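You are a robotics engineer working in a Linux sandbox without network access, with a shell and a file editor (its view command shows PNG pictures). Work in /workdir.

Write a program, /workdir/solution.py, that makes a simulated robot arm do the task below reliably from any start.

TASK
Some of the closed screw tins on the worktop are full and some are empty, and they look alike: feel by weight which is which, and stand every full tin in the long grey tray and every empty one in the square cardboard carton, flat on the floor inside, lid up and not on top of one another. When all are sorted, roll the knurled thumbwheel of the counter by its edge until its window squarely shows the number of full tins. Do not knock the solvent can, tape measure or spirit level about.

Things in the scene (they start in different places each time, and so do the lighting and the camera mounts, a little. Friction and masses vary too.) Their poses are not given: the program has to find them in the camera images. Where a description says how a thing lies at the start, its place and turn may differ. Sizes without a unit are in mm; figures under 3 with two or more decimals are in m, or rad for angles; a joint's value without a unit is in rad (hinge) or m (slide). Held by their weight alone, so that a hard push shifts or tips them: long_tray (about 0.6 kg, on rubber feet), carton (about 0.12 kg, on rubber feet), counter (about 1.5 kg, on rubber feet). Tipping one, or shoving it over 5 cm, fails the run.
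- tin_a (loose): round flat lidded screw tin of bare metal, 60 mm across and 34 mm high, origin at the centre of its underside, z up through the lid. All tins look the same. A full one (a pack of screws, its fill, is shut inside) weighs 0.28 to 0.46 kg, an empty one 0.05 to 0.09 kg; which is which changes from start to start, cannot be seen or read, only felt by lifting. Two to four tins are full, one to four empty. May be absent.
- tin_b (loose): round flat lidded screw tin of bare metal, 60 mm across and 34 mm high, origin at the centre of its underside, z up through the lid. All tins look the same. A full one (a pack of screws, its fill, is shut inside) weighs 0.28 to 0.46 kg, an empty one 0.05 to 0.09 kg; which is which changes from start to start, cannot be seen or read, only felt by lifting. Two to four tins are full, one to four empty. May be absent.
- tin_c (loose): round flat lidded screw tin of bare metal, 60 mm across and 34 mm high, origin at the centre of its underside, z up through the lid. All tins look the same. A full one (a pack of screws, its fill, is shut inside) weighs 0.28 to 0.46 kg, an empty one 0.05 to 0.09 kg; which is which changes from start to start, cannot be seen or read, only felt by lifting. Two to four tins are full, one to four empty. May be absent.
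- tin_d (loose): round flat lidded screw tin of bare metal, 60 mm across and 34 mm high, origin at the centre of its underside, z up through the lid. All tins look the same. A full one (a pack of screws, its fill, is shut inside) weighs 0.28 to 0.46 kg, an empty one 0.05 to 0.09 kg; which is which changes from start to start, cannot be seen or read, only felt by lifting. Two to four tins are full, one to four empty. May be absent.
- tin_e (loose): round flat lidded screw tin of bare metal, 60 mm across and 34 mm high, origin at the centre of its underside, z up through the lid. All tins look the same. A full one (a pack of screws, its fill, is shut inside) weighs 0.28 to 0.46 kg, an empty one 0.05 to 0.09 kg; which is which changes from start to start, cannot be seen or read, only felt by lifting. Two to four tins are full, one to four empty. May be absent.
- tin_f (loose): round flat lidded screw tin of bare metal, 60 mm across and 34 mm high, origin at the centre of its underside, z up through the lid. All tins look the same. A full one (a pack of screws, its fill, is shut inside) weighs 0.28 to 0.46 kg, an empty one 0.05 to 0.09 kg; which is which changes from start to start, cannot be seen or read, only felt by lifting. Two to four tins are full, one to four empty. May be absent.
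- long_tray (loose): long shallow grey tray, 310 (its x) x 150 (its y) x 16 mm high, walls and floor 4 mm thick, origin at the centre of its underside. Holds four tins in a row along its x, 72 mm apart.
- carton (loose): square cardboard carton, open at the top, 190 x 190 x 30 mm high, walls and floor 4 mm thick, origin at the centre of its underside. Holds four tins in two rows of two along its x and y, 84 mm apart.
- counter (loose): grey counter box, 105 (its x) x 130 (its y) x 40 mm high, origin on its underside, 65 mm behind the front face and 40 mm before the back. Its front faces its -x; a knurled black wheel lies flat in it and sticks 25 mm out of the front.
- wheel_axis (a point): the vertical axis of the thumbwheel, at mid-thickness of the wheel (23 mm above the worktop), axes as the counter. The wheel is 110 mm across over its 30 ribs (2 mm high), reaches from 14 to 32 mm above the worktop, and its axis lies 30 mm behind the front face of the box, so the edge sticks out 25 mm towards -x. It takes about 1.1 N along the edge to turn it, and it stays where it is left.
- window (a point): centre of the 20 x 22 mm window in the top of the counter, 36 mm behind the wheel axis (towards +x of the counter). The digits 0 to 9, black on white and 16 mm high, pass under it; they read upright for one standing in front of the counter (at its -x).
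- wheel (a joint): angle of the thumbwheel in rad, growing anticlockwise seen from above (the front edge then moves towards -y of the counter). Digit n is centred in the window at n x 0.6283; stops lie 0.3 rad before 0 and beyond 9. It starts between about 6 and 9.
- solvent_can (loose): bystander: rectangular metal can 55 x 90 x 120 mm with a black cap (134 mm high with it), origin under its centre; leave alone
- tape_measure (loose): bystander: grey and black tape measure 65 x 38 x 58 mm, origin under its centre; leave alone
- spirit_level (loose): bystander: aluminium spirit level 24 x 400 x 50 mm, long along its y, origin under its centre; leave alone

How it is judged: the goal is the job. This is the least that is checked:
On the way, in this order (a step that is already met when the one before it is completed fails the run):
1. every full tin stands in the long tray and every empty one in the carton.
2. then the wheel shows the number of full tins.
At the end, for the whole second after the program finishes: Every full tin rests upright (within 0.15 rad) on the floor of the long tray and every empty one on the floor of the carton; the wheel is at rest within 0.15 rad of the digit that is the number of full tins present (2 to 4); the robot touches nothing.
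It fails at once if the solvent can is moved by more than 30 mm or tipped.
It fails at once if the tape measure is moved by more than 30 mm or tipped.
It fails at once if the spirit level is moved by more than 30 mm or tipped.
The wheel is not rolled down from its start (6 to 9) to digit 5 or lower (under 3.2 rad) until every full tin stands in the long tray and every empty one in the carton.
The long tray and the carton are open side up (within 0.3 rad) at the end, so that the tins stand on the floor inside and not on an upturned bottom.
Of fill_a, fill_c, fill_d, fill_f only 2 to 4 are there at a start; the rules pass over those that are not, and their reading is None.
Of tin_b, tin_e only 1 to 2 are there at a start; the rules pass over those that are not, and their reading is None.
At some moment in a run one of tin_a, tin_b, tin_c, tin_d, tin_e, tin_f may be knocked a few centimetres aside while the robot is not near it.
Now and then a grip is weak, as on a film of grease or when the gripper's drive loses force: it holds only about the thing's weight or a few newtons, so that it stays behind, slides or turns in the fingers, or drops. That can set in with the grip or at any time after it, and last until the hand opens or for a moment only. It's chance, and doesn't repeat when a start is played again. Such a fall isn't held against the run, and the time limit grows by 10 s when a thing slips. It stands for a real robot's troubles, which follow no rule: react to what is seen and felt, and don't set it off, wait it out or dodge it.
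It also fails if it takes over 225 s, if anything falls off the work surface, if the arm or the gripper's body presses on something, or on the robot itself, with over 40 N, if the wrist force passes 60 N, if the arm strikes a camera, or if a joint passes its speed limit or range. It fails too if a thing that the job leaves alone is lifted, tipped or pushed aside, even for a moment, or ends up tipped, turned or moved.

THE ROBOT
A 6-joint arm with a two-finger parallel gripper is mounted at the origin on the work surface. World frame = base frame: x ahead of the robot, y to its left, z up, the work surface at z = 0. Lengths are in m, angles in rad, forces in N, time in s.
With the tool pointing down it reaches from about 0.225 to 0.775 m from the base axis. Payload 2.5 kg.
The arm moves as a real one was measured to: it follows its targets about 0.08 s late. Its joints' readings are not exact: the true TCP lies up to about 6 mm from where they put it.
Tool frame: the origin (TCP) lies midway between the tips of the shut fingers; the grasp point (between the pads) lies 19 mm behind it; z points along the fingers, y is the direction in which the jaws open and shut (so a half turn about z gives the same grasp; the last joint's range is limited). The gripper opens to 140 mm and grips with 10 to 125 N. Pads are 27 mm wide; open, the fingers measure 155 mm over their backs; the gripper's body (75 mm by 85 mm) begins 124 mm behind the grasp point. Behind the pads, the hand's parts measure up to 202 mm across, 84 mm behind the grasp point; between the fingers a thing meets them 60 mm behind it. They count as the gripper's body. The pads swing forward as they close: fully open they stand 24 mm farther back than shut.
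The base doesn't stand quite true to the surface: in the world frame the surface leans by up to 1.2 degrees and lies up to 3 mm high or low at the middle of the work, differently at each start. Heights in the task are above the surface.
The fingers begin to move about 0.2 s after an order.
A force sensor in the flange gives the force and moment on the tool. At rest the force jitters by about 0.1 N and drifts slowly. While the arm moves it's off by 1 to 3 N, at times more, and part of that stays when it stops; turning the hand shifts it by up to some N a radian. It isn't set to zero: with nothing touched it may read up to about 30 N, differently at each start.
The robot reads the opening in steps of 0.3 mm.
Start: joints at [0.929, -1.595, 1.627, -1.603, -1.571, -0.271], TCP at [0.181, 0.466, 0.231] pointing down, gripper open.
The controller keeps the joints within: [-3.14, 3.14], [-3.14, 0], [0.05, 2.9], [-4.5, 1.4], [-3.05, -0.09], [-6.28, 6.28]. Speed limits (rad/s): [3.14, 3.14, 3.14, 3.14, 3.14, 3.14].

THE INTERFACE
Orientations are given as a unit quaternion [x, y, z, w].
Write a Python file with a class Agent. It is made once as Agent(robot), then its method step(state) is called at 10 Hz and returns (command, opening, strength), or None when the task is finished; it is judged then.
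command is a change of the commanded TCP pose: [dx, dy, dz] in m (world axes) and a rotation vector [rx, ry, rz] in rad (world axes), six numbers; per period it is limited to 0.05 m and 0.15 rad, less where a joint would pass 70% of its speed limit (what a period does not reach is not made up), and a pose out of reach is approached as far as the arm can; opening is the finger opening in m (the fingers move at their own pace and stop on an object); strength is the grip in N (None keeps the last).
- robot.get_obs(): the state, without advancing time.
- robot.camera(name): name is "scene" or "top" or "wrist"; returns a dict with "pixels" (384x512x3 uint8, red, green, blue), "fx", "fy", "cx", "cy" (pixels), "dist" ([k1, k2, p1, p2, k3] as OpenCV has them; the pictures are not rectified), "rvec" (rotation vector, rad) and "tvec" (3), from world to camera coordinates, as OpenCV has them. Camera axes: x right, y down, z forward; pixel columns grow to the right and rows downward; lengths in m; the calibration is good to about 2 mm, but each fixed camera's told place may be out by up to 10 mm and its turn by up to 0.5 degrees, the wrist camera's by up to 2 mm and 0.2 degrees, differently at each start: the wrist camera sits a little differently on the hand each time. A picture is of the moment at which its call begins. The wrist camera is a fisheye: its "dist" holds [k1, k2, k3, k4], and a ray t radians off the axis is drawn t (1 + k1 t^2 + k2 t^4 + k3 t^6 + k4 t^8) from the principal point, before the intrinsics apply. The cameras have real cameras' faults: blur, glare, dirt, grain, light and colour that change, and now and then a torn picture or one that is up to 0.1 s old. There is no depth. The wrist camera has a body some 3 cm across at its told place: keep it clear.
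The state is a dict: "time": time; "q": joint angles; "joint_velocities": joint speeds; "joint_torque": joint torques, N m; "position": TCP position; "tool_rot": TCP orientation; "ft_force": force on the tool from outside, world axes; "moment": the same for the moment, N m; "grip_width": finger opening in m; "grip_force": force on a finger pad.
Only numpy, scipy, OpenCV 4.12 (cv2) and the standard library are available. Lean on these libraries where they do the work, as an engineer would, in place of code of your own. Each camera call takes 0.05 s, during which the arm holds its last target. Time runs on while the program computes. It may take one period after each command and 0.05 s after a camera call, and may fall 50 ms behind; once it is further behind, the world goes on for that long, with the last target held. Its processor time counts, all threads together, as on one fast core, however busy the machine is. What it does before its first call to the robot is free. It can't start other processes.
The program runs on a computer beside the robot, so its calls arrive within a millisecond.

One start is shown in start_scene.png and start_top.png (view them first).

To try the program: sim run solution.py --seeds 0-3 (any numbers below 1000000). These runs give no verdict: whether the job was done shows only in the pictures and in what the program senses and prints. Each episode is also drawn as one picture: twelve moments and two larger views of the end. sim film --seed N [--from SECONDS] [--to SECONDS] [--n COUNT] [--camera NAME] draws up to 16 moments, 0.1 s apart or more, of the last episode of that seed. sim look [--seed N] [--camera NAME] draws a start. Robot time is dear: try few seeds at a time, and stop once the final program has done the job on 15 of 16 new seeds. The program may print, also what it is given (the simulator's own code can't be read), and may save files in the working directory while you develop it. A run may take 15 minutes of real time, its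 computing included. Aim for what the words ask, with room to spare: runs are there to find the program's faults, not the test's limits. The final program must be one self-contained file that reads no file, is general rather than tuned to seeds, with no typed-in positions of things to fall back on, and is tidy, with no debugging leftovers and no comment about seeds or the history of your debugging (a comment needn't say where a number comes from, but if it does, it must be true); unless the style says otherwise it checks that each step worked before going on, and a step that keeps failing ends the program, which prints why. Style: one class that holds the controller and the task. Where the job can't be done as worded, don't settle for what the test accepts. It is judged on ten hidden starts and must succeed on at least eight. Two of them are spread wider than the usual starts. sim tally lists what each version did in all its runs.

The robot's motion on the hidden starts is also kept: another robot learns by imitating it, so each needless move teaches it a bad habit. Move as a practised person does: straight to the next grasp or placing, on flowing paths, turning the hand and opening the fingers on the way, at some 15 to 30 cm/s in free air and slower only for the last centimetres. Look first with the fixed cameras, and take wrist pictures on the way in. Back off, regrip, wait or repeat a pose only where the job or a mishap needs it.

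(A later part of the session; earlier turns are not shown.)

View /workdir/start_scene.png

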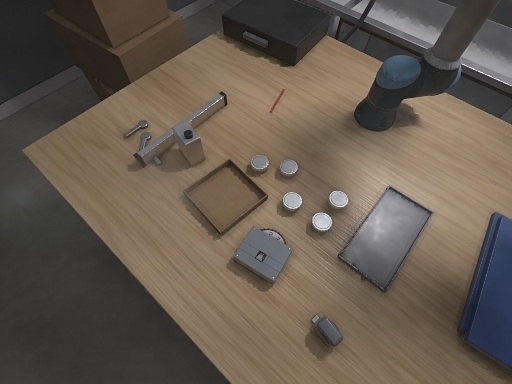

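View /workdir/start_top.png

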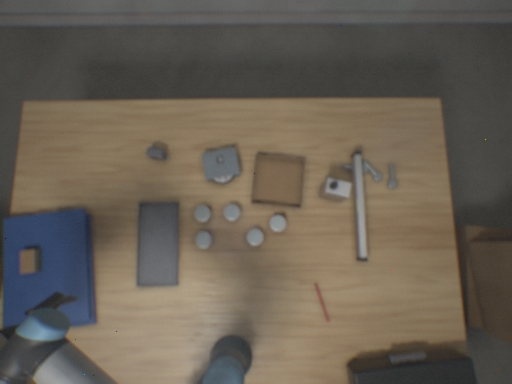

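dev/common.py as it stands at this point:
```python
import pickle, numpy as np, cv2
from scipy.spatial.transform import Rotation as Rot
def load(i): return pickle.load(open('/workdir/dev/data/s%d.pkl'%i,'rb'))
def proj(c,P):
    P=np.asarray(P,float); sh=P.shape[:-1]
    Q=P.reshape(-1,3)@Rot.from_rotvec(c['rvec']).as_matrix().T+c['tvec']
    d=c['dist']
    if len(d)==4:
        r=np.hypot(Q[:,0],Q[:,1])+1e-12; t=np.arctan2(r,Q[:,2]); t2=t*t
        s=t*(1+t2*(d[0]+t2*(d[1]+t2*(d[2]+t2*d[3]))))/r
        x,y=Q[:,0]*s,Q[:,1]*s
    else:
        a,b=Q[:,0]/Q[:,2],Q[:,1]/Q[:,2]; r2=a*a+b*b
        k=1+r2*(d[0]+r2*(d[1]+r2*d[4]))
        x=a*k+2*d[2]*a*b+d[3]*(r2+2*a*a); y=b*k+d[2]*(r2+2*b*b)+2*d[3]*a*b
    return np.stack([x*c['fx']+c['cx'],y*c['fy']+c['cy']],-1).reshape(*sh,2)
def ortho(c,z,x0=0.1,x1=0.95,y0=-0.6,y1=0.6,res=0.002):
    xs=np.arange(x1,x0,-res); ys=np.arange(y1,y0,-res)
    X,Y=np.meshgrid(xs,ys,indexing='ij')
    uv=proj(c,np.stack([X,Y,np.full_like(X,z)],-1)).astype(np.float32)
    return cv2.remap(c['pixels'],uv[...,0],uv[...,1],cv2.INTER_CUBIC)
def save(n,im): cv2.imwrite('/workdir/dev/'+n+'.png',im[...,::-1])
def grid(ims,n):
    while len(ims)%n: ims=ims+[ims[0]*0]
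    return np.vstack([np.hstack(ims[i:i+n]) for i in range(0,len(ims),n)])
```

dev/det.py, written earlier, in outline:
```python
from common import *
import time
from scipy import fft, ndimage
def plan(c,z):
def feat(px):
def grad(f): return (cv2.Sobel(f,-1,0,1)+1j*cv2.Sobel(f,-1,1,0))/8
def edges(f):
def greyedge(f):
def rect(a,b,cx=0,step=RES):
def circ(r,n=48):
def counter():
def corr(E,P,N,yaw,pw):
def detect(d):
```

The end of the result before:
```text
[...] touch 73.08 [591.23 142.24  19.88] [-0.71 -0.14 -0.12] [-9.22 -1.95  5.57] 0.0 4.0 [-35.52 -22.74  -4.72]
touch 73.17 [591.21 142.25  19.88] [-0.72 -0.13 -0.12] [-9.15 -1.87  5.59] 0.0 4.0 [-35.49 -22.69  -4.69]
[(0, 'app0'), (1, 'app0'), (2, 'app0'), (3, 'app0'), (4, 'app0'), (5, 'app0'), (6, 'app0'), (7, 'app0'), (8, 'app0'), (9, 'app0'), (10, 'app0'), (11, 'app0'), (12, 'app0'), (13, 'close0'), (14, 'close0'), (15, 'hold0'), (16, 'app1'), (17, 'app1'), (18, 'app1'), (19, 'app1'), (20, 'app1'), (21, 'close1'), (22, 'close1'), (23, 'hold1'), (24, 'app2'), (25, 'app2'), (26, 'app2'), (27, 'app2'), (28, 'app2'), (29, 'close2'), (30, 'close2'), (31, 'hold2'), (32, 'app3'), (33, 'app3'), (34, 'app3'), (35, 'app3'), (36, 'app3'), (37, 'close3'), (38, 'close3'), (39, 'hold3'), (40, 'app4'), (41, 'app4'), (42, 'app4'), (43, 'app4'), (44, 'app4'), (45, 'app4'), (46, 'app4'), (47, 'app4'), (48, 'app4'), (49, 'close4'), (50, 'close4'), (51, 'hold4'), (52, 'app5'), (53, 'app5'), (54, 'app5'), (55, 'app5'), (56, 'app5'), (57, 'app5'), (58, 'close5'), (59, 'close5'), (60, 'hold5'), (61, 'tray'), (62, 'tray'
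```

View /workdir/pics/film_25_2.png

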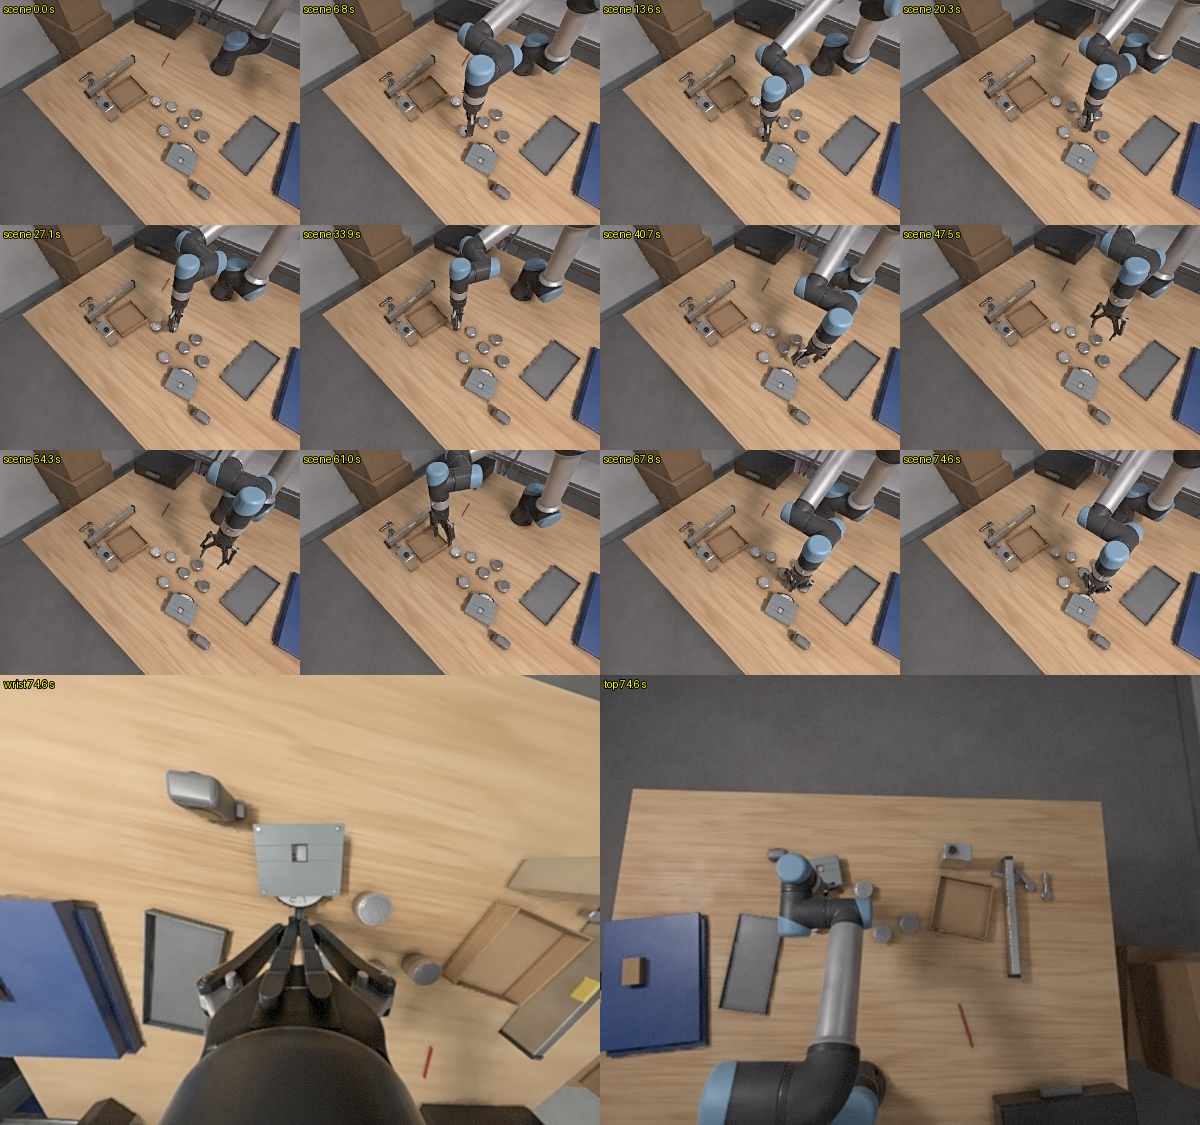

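```bash
cd /workdir/dev; python3 -c "
from common import *
np.set_printoptions(precision=2,suppress=True,linewidth=200)
log,pics,o=pickle.load(open('data/ex.pkl','rb'))
print([(i,p[0]) for i,p in enumerate(pics)][60:])
n=len(pics)
tr=max(i for i,p in enumerate(pics) if p[0]=='tray');ca=max(i for i,p in enumerate(pics) if p[0]=='carton')
save('a',grid([pics[i][2]['pixels'] for i in (5,8,10,12,13,14,15,tr,ca,n-6,n-5,n-2)],3))
for i in range(6):
  a=[s['ft_force'][2] for t,s,p in log if t=='close%d'%i][:8];b=[s['ft_force'][2] for t,s,p in log if t=='hold%d'%i]
  m=np.mean(a[3:6]);print(np.array(a)-m,np.array(b)-m)
c=pics[-2][2]; p,y=o['counter'][:2]
def o2(c,z):
  a=np.arange(.09,-.08,-.00025);b=np.arange(.08,-.08,-.00025);W=p+(a[:,None]+1j*b)*np.exp(1j*y)
  uv=proj(c,np.dstack([W.real,W.imag,W.real*0+z])).astype('f');return cv2.remap(c['pixels'],uv[...,0],uv[...,1],cv2.INTER_CUBIC)
save('b',np.hstack([o2(pics[i][2],.032) for i in (n-6,n-5,n-2)]))
"
```

View /workdir/dev/a.png

View /workdir/dev/b.png

```text
[(60, 'hold5'), (61, 'tray'), (62, 'tray'), (63, 'tray'), (64, 'tray'), (65, 'carton'), (66, 'carton'), (67, 'carton'), (68, 'carton'), (69, 'carton'), (70, 'carton'), (71, 'carton'), (72, 'carton'), (73, 'carton'), (74, 'carton'), (75, 'counter'), (76, 'counter'), (77, 'counter'), (78, 'counter'), (79, 'counter'), (80, 'counter'), (81, 'counter'), (82, 'counter'), (83, 'counter'), (84, 'touch'), (85, 'touch')]
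[-0.11 -0.04 -0.14  0.11  0.09 -0.2  -0.22  0.05] [-3.79 -3.83 -4.41 -4.29 -4.23 -4.34 -4.44 -4.34 -4.34 -4.38]
[-0.21 -0.38 -0.02 -0.03  0.08 -0.05 -0.21  6.37] [-0.26 -0.39 -1.71 -1.47 -1.36 -1.57 -1.68 -1.42 -1.39 -1.39]
[ 0.55 -0.62 -0.27 -0.18  0.05  0.13 -0.2   7.27] [-0.49 -0.85 -1.12 -1.39 -1.07 -1.18 -1.3  -1.25 -1.23 -1.36]
[-0.79 -0.48  0.22  0.04 -0.08  0.04 -0.15  6.11] [-3.99 -3.71 -4.13 -3.96 -3.74 -3.96 -3.89 -3.71 -3.94 -4.  ]
[ 0.69 -0.17  0.19 -0.04  0.07 -0.03 -0.04  5.22] [-4.11 -3.4  -3.83 -3.72 -3.79 -3.87 -3.99 -4.16 -4.02 -3.84]
[-0.23 -0.19 -0.02  0.03 -0.01 -0.02  0.02 10.46] [-3.98 -3.3  -4.37 -4.16 -4.03 -4.15 -4.   -3.98 -3.93 -4.03]
```

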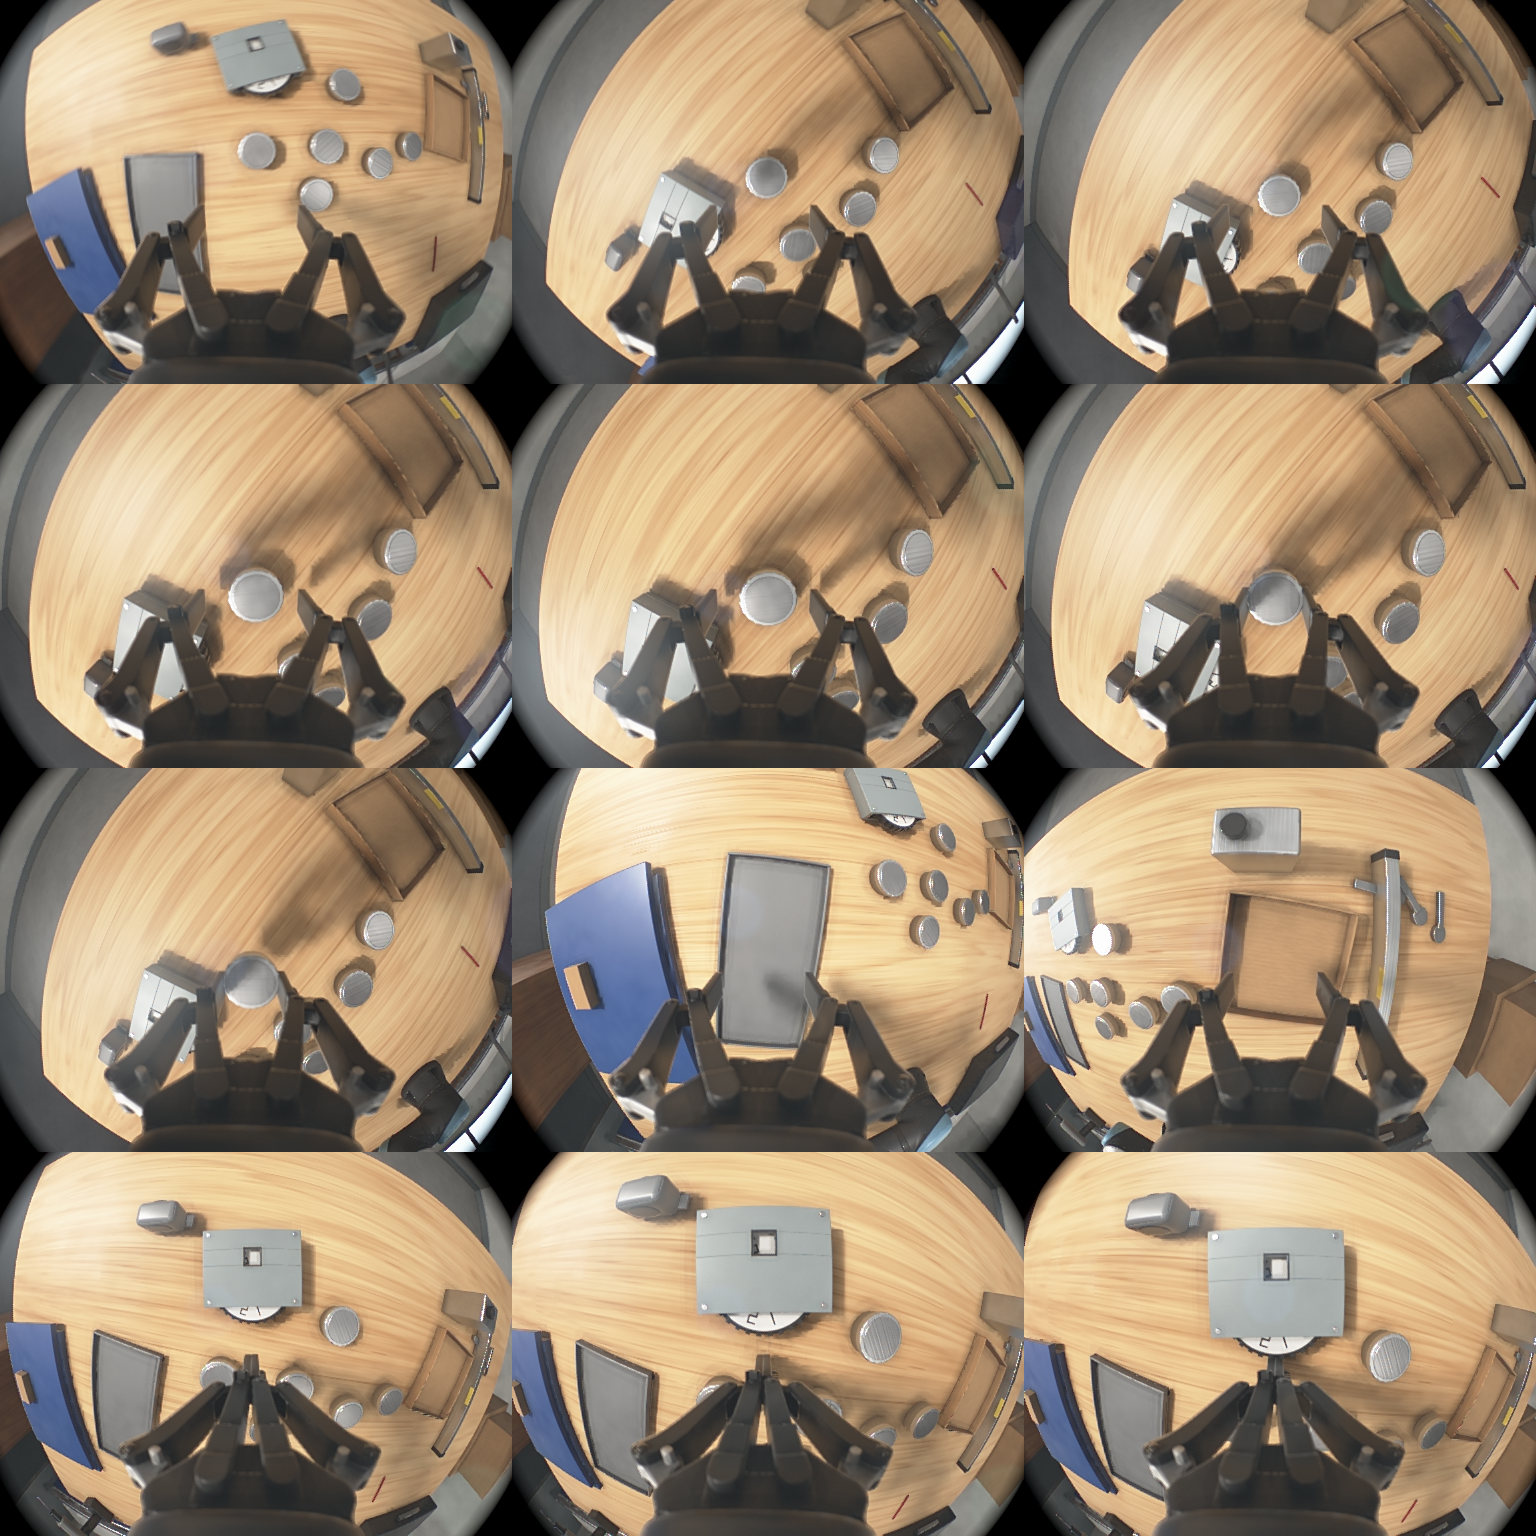

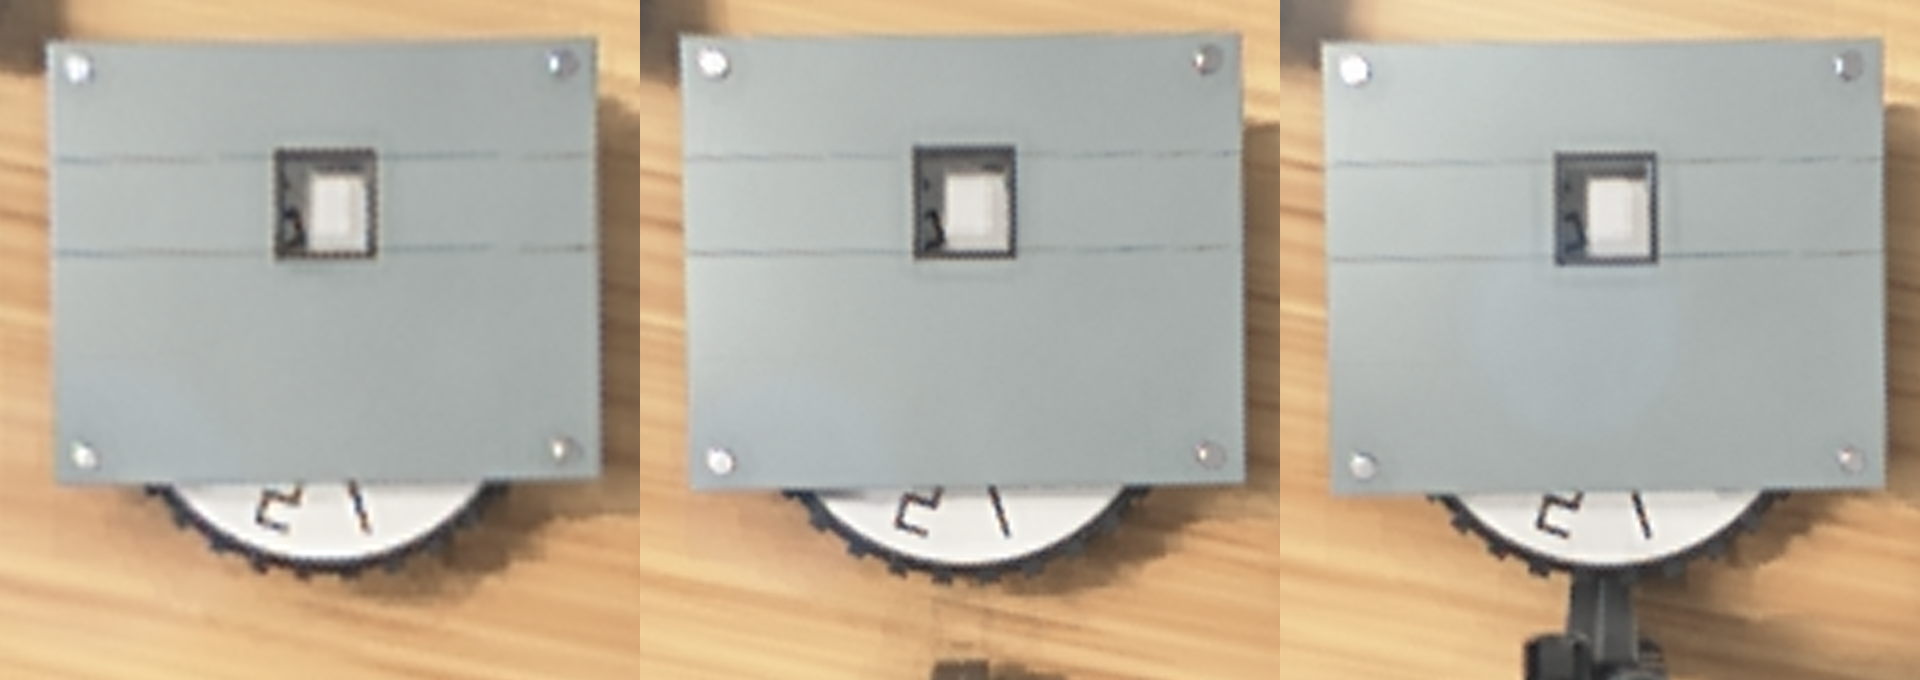

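```bash
cd /workdir/dev; cat > fit.py <<'E'
from det import *
from scipy.optimize import least_squares
np.set_printoptions(precision=1,suppress=True,linewidth=200)
def samp(c,W,z):
    uv=proj(c,np.dstack([W.real,W.imag,np.full(W.shape,z)])).astype('f');return cv2.remap(c['f'],uv[...,0],uv[...,1],cv2.INTER_CUBIC)
def fit(c,P,N,p,yaw,z,reach=(.016,.006,.004),ch=1):
    C=-Rot.from_rotvec(c['rvec']).inv().apply(c['tvec']);cxy=C[0]+1j*C[1]
    for r in reach:
        t=np.arange(-r,r+1e-6,.0004);R=np.exp(1j*yaw);Q,M=P*R,N*R
        f=samp(c,p+Q[:,None]+M[:,None]*t,z)
        g=ndimage.gaussian_filter1d(f,2,axis=1,order=1);g=-g[...,1] if ch else abs(g[...,0])
        o=t[g.argmax(1)];w=g.max(1);w=np.clip(w/np.median(w),0,1)
        A=np.c_[M.real,M.imag,(Q*M.conj()).real,(1j*Q*M.conj()).real]
        s=least_squares(lambda x:np.r_[w*(A@x-o),x[3]*1e-3],np.zeros(4),loss='cauchy',f_scale=.001);x=s.x
        p=cxy+(p+x[0]+1j*x[1]-cxy)/(1+x[2]);z=C[2]+(z-C[2])/(1+x[2]);yaw+=x[3]
    return p,z,yaw,np.mean(abs(A@x-o)<.0015),C
if __name__=='__main__':
  log,pics,o=pickle.load(open('data/ex2.pkl','rb'))
  tins=[p for p,sc in o['tins'] if sc>.85]
  for k,(tag,st,c) in enumerate(pics):
    if len(c['dist'])!=4: continue
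    c['f']=feat(c['pixels'])
    if tag[-1].isdigit():
        p0=tins[int(tag[-1])]
        if abs(st['position'][0]+1j*st['position'][1]-p0)>.1: continue
        z0=.034+(st['position'][2]-.016 if tag[:4]=='hold' else 0)
        p,z,y,q,C=fit(c,*circ(.03),p0,0,z0)
    elif tag=='tray': p,z,y,q,C=fit(c,*rect(.31,.15),*o['tray'][:2],.016);p0=o['tray'][0];z0=.016
    elif tag=='carton': p,z,y,q,C=fit(c,*rect(.186,.186),*o['carton'][:2],.03,ch=0);p0=o['carton'][0];z0=.03
    else: p,z,y,q,C=fit(c,*rect(.105,.13,.0225),*o['counter'][:2],.04);p0=o['counter'][0];z0=.04
    print(k,tag,np.array([(p-p0).real,(p-p0).imag,z-z0])*1e3,'%.3f %.2f'%(y,q),(C-[p0.real,p0.imag,0])*1e3,'%.2f'%abs(st['joint_velocities']).max())
E
python3 fit.py
```

```text
7 app0 [-1.6 -4.6  3.7] 0.000 1.00 [  5.7   8.2 339.7] 0.29
8 app0 [-2.2 -4.5 -0.1] 0.000 1.00 [ 34.  -40.1 328.5] 0.19
9 app0 [-2.  -5.1  1.1] -0.000 1.00 [ 46.2 -61.3 323.5] 0.00
10 app0 [-2.2 -5.1  1.1] 0.000 1.00 [ 46.2 -61.3 318.6] 0.16
11 app0 [-2.6 -4.8  0.3] 0.000 1.00 [ 46.3 -61.3 285. ] 0.33
12 app0 [-2.9 -4.5 -0.1] 0.000 1.00 [ 46.2 -61.3 248.4] 0.20
13 close0 [-3.2 -4.4 -1. ] 0.000 1.00 [ 46.2 -61.3 239.5] 0.00
14 close0 [ 0.9 -0.6 -2.5] 0.000 0.85 [ 46.3 -61.3 240.1] 0.00
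15 hold0 [ 0.6 -0.9 -4.3] 0.000 0.83 [ 46.1 -61.3 303.2] 0.00
16 app1 [-3.6 -3.5 -2.2] 0.000 1.00 [121.8 -92.2 323.5] 0.47
17 app1 [-3.1 -2.5 -0.6] 0.000 1.00 [ 46.2 -61.3 323.6] 0.00
18 app1 [-3.4 -2.5 -1. ] 0.000 1.00 [ 46.2 -61.3 318.6] 0.17
19 app1 [-3.8 -2.4 -1.1] 0.000 1.00 [ 46.3 -61.3 285.1] 0.37
20 app1 [-4.  -2.1 -1.5] 0.000 1.00 [ 46.2 -61.3 248.3] 0.23
21 close1 [-4.4 -1.9 -2.5] 0.000 1.00 [ 46.2 -61.3 239.5] 0.00
22 close1 [-1.3  1.6 -4.3] 0.000 0.88 [ 46.2 -61.3 239.6] 0.00
23 hold1 [-1.4  1.8 -5.4] 0.000 0.79 [ 46.2 -61.3 263.5] 0.00
24 app2 [-1.4 -6.  -1.7] 0.000 1.00 [ 61.8   8.1 323.5] 0.40
25 app2 [-1.9 -4.9 -2.1] 0.000 1.00 [ 11.1 -76.  323.5] 0.00
26 app2 [-2.  -5.2 -1. ] 0.000 1.00 [ 11.2 -76.  318.5] 0.18
27 app2 [-2.1 -4.9 -2. ] 0.000 1.00 [ 11.2 -76.  285.1] 0.39
28 app2 [-2.3 -4.8 -1.6] 0.000 1.00 [ 11.1 -75.9 248.4] 0.25
29 close2 [-2.3 -4.9 -1.6] 0.000 1.00 [ 11.1 -75.9 239.5] 0.00
30 close2 [ 1.1 -4.3 -2.2] 0.000 0.85 [ 11.3 -76.  240. ] 0.00
31 hold2 [ 0.9 -4.6 -2.4] 0.000 0.90 [ 11.1 -75.9 303.5] 0.00
32 app3 [-2.1 -8.  -1.5] 0.000 1.00 [ -3.6 -18.8 323.6] 0.59
33 app3 [-3.3 -8.3 -2.1] 0.000 1.00 [ 26.  -72.3 323.5] 0.00
34 app3 [-3.3 -8.2 -2.3] 0.000 1.00 [ 26.1 -72.2 318.6] 0.17
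35 app3 [-3.5 -8.  -2.4] 0.000 1.00 [ 26.1 -72.3 285.1] 0.36
36 app3 [-3.9 -7.4 -3.2] 0.000 1.00 [ 26.  -72.2 248.3] 0.23
37 close3 [-3.9 -7.2 -3.9] 0.000 0.98 [ 26.  -72.2 239.5] 0.00
38 close3 [ 1.8 -4.8 -4.2] 0.000 0.83 [ 26.1 -72.3 240. ] 0.00
39 hold3 [ 1.1 -4.5 -4.3] 0.000 0.83 [ 25.9 -72.2 263.2] 0.00
43 app4 [-1.6 -6.4  3.7] 0.000 1.00 [ 66.9 -20.4 323.5] 0.69
44 app4 [-1.2 -6.7  1.6] 0.000 1.00 [ 51.1  52.4 323.5] 0.23
45 app4 [-1.  -6.7  1.5] 0.000 0.98 [ 49.2  58.9 323.5] 0.00
46 app4 [-1.1 -6.6  1.4] 0.000 1.00 [ 49.3  58.9 318.6] 0.17
47 app4 [-1.6 -6.6  2.3] 0.000 0.98 [ 49.3  58.9 285.1] 0.36
48 app4 [-2.3 -7.   0.8] 0.000 1.00 [ 49.2  58.9 248.3] 0.22
49 close4 [-2.5 -7.2  0. ] 0.000 1.00 [ 49.2  58.9 239.5] 0.00
50 close4 [-3.7 -5.5  0.9] 0.000 0.79 [ 49.4  58.9 240. ] 0.00
51 hold4 [-4.1 -5.9 -0. ] 0.000 0.85 [ 49.2  58.9 303.2] 0.00
53 app5 [-1.9 -5.9 -3. ] 0.000 1.00 [ 89.7  24.5 323.6] 0.66
54 app5 [-1.9 -5.4 -1.9] 0.000 1.00 [ 76.7  -1.9 323.6] 0.00
55 app5 [-2.4 -5.3 -2.6] 0.000 0.98 [ 76.8  -1.9 318.5] 0.19
56 app5 [-3.4 -5.5 -4.6] 0.000 1.00 [ 76.9  -1.9 285.1] 0.41
57 app5 [-3.9 -5.4 -4.3] 0.000 1.00 [ 76.7  -1.9 248.4] 0.27
58 close5 [-4.1 -5.6 -4.6] 0.000 1.00 [ 76.7  -1.9 239.5] 0.00
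59 close5 [-4.4  0.1 -6.6] 0.000 0.83 [ 76.9  -1.9 240.1] 0.00
60 hold5 [-5.3  0.3 -7.5] 0.000 0.83 [ 76.6  -1.9 263.2] 0.00
61 tray [ -1.9 -11.4   3.6] 3.044 0.62 [ 127.7 -271.1  323.5] 0.27
62 tray [-1.  -9.4  4.6] 3.048 0.68 [ 109.4 -174.   323.6] 0.44
63 tray [ 0.6 -8.2  4.5] 3.042 0.75 [ 88.5 -63.7 323.6] 0.33
64 tray [ 1.4 -7.1  4.7] 3.034 0.83 [ 76.7  -1.9 323.5] 0.00
65 carton [ 2.  -4.3 -3.9] 1.361 0.54 [-119.8  678.1  323.5] 0.11
66 carton [ 1.6 -2.2 -2. ] 1.359 0.55 [-104.9  626.8  323.5] 0.24
67 carton [-1.8 13.   6.8] 1.409 0.62 [-81.1 544.5 323.5] 0.35
68 carton [ 0.1 -0.1  4.6] 1.404 0.56 [-51.4 442.  323.5] 0.41
69 carton [  2.9 -15.7  -4.3] 1.397 0.72 [-19.1 330.  323.5] 0.37
70 carton [  1.4 -17.   -7.6] 1.400 0.74 [ 12.9 219.4 323.6] 0.28
71 carton [ -1.3 -15.   -7.3] 1.403 0.66 [ 41.3 120.8 323.5] 0.25
72 carton [ -2.8 -14.1  -7.4] 1.404 0.68 [ 63.1  45.2 323.5] 0.22
73 carton [ -3.6 -12.7  -8.7] 1.410 0.79 [ 75.2   3.2 323.5] 0.09
74 carton [ -3.8 -12.7  -8.9] 1.412 0.80 [ 76.7  -1.9 323.5] 0.00
75 counter [ -7.5 -27.7  15.4] 0.210 0.54 [  -3.6 -449.7  323.5] 0.13
76 counter [ -6.1 -14.8  11.7] 0.210 0.67 [  -4.9 -368.5  323.5] 0.23
77 counter [ -4.4 -10.3  12.6] 0.217 0.86 [  -7.1 -252.7  323.5] 0.32
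78 counter [-2.1 -3.8 10.1] 0.223 0.85 [  -9.6 -133.1  323.5] 0.31
79 counter [-0.8 -2.1  9.7] 0.221 0.87 [-11.7 -40.3 323.5] 0.20
80 counter [-0.2 -1.7  8.9] 0.224 0.97 [-12.6  -4.7 323.5] 0.00
81 counter [-0.4 -1.5  7.8] 0.222 0.98 [-12.6  -4.7 243.5] 0.00
84 touch [ 0.1 -1.8  7.3] 0.223 0.98 [ 11.1   0.4 243.3] 0.00
```

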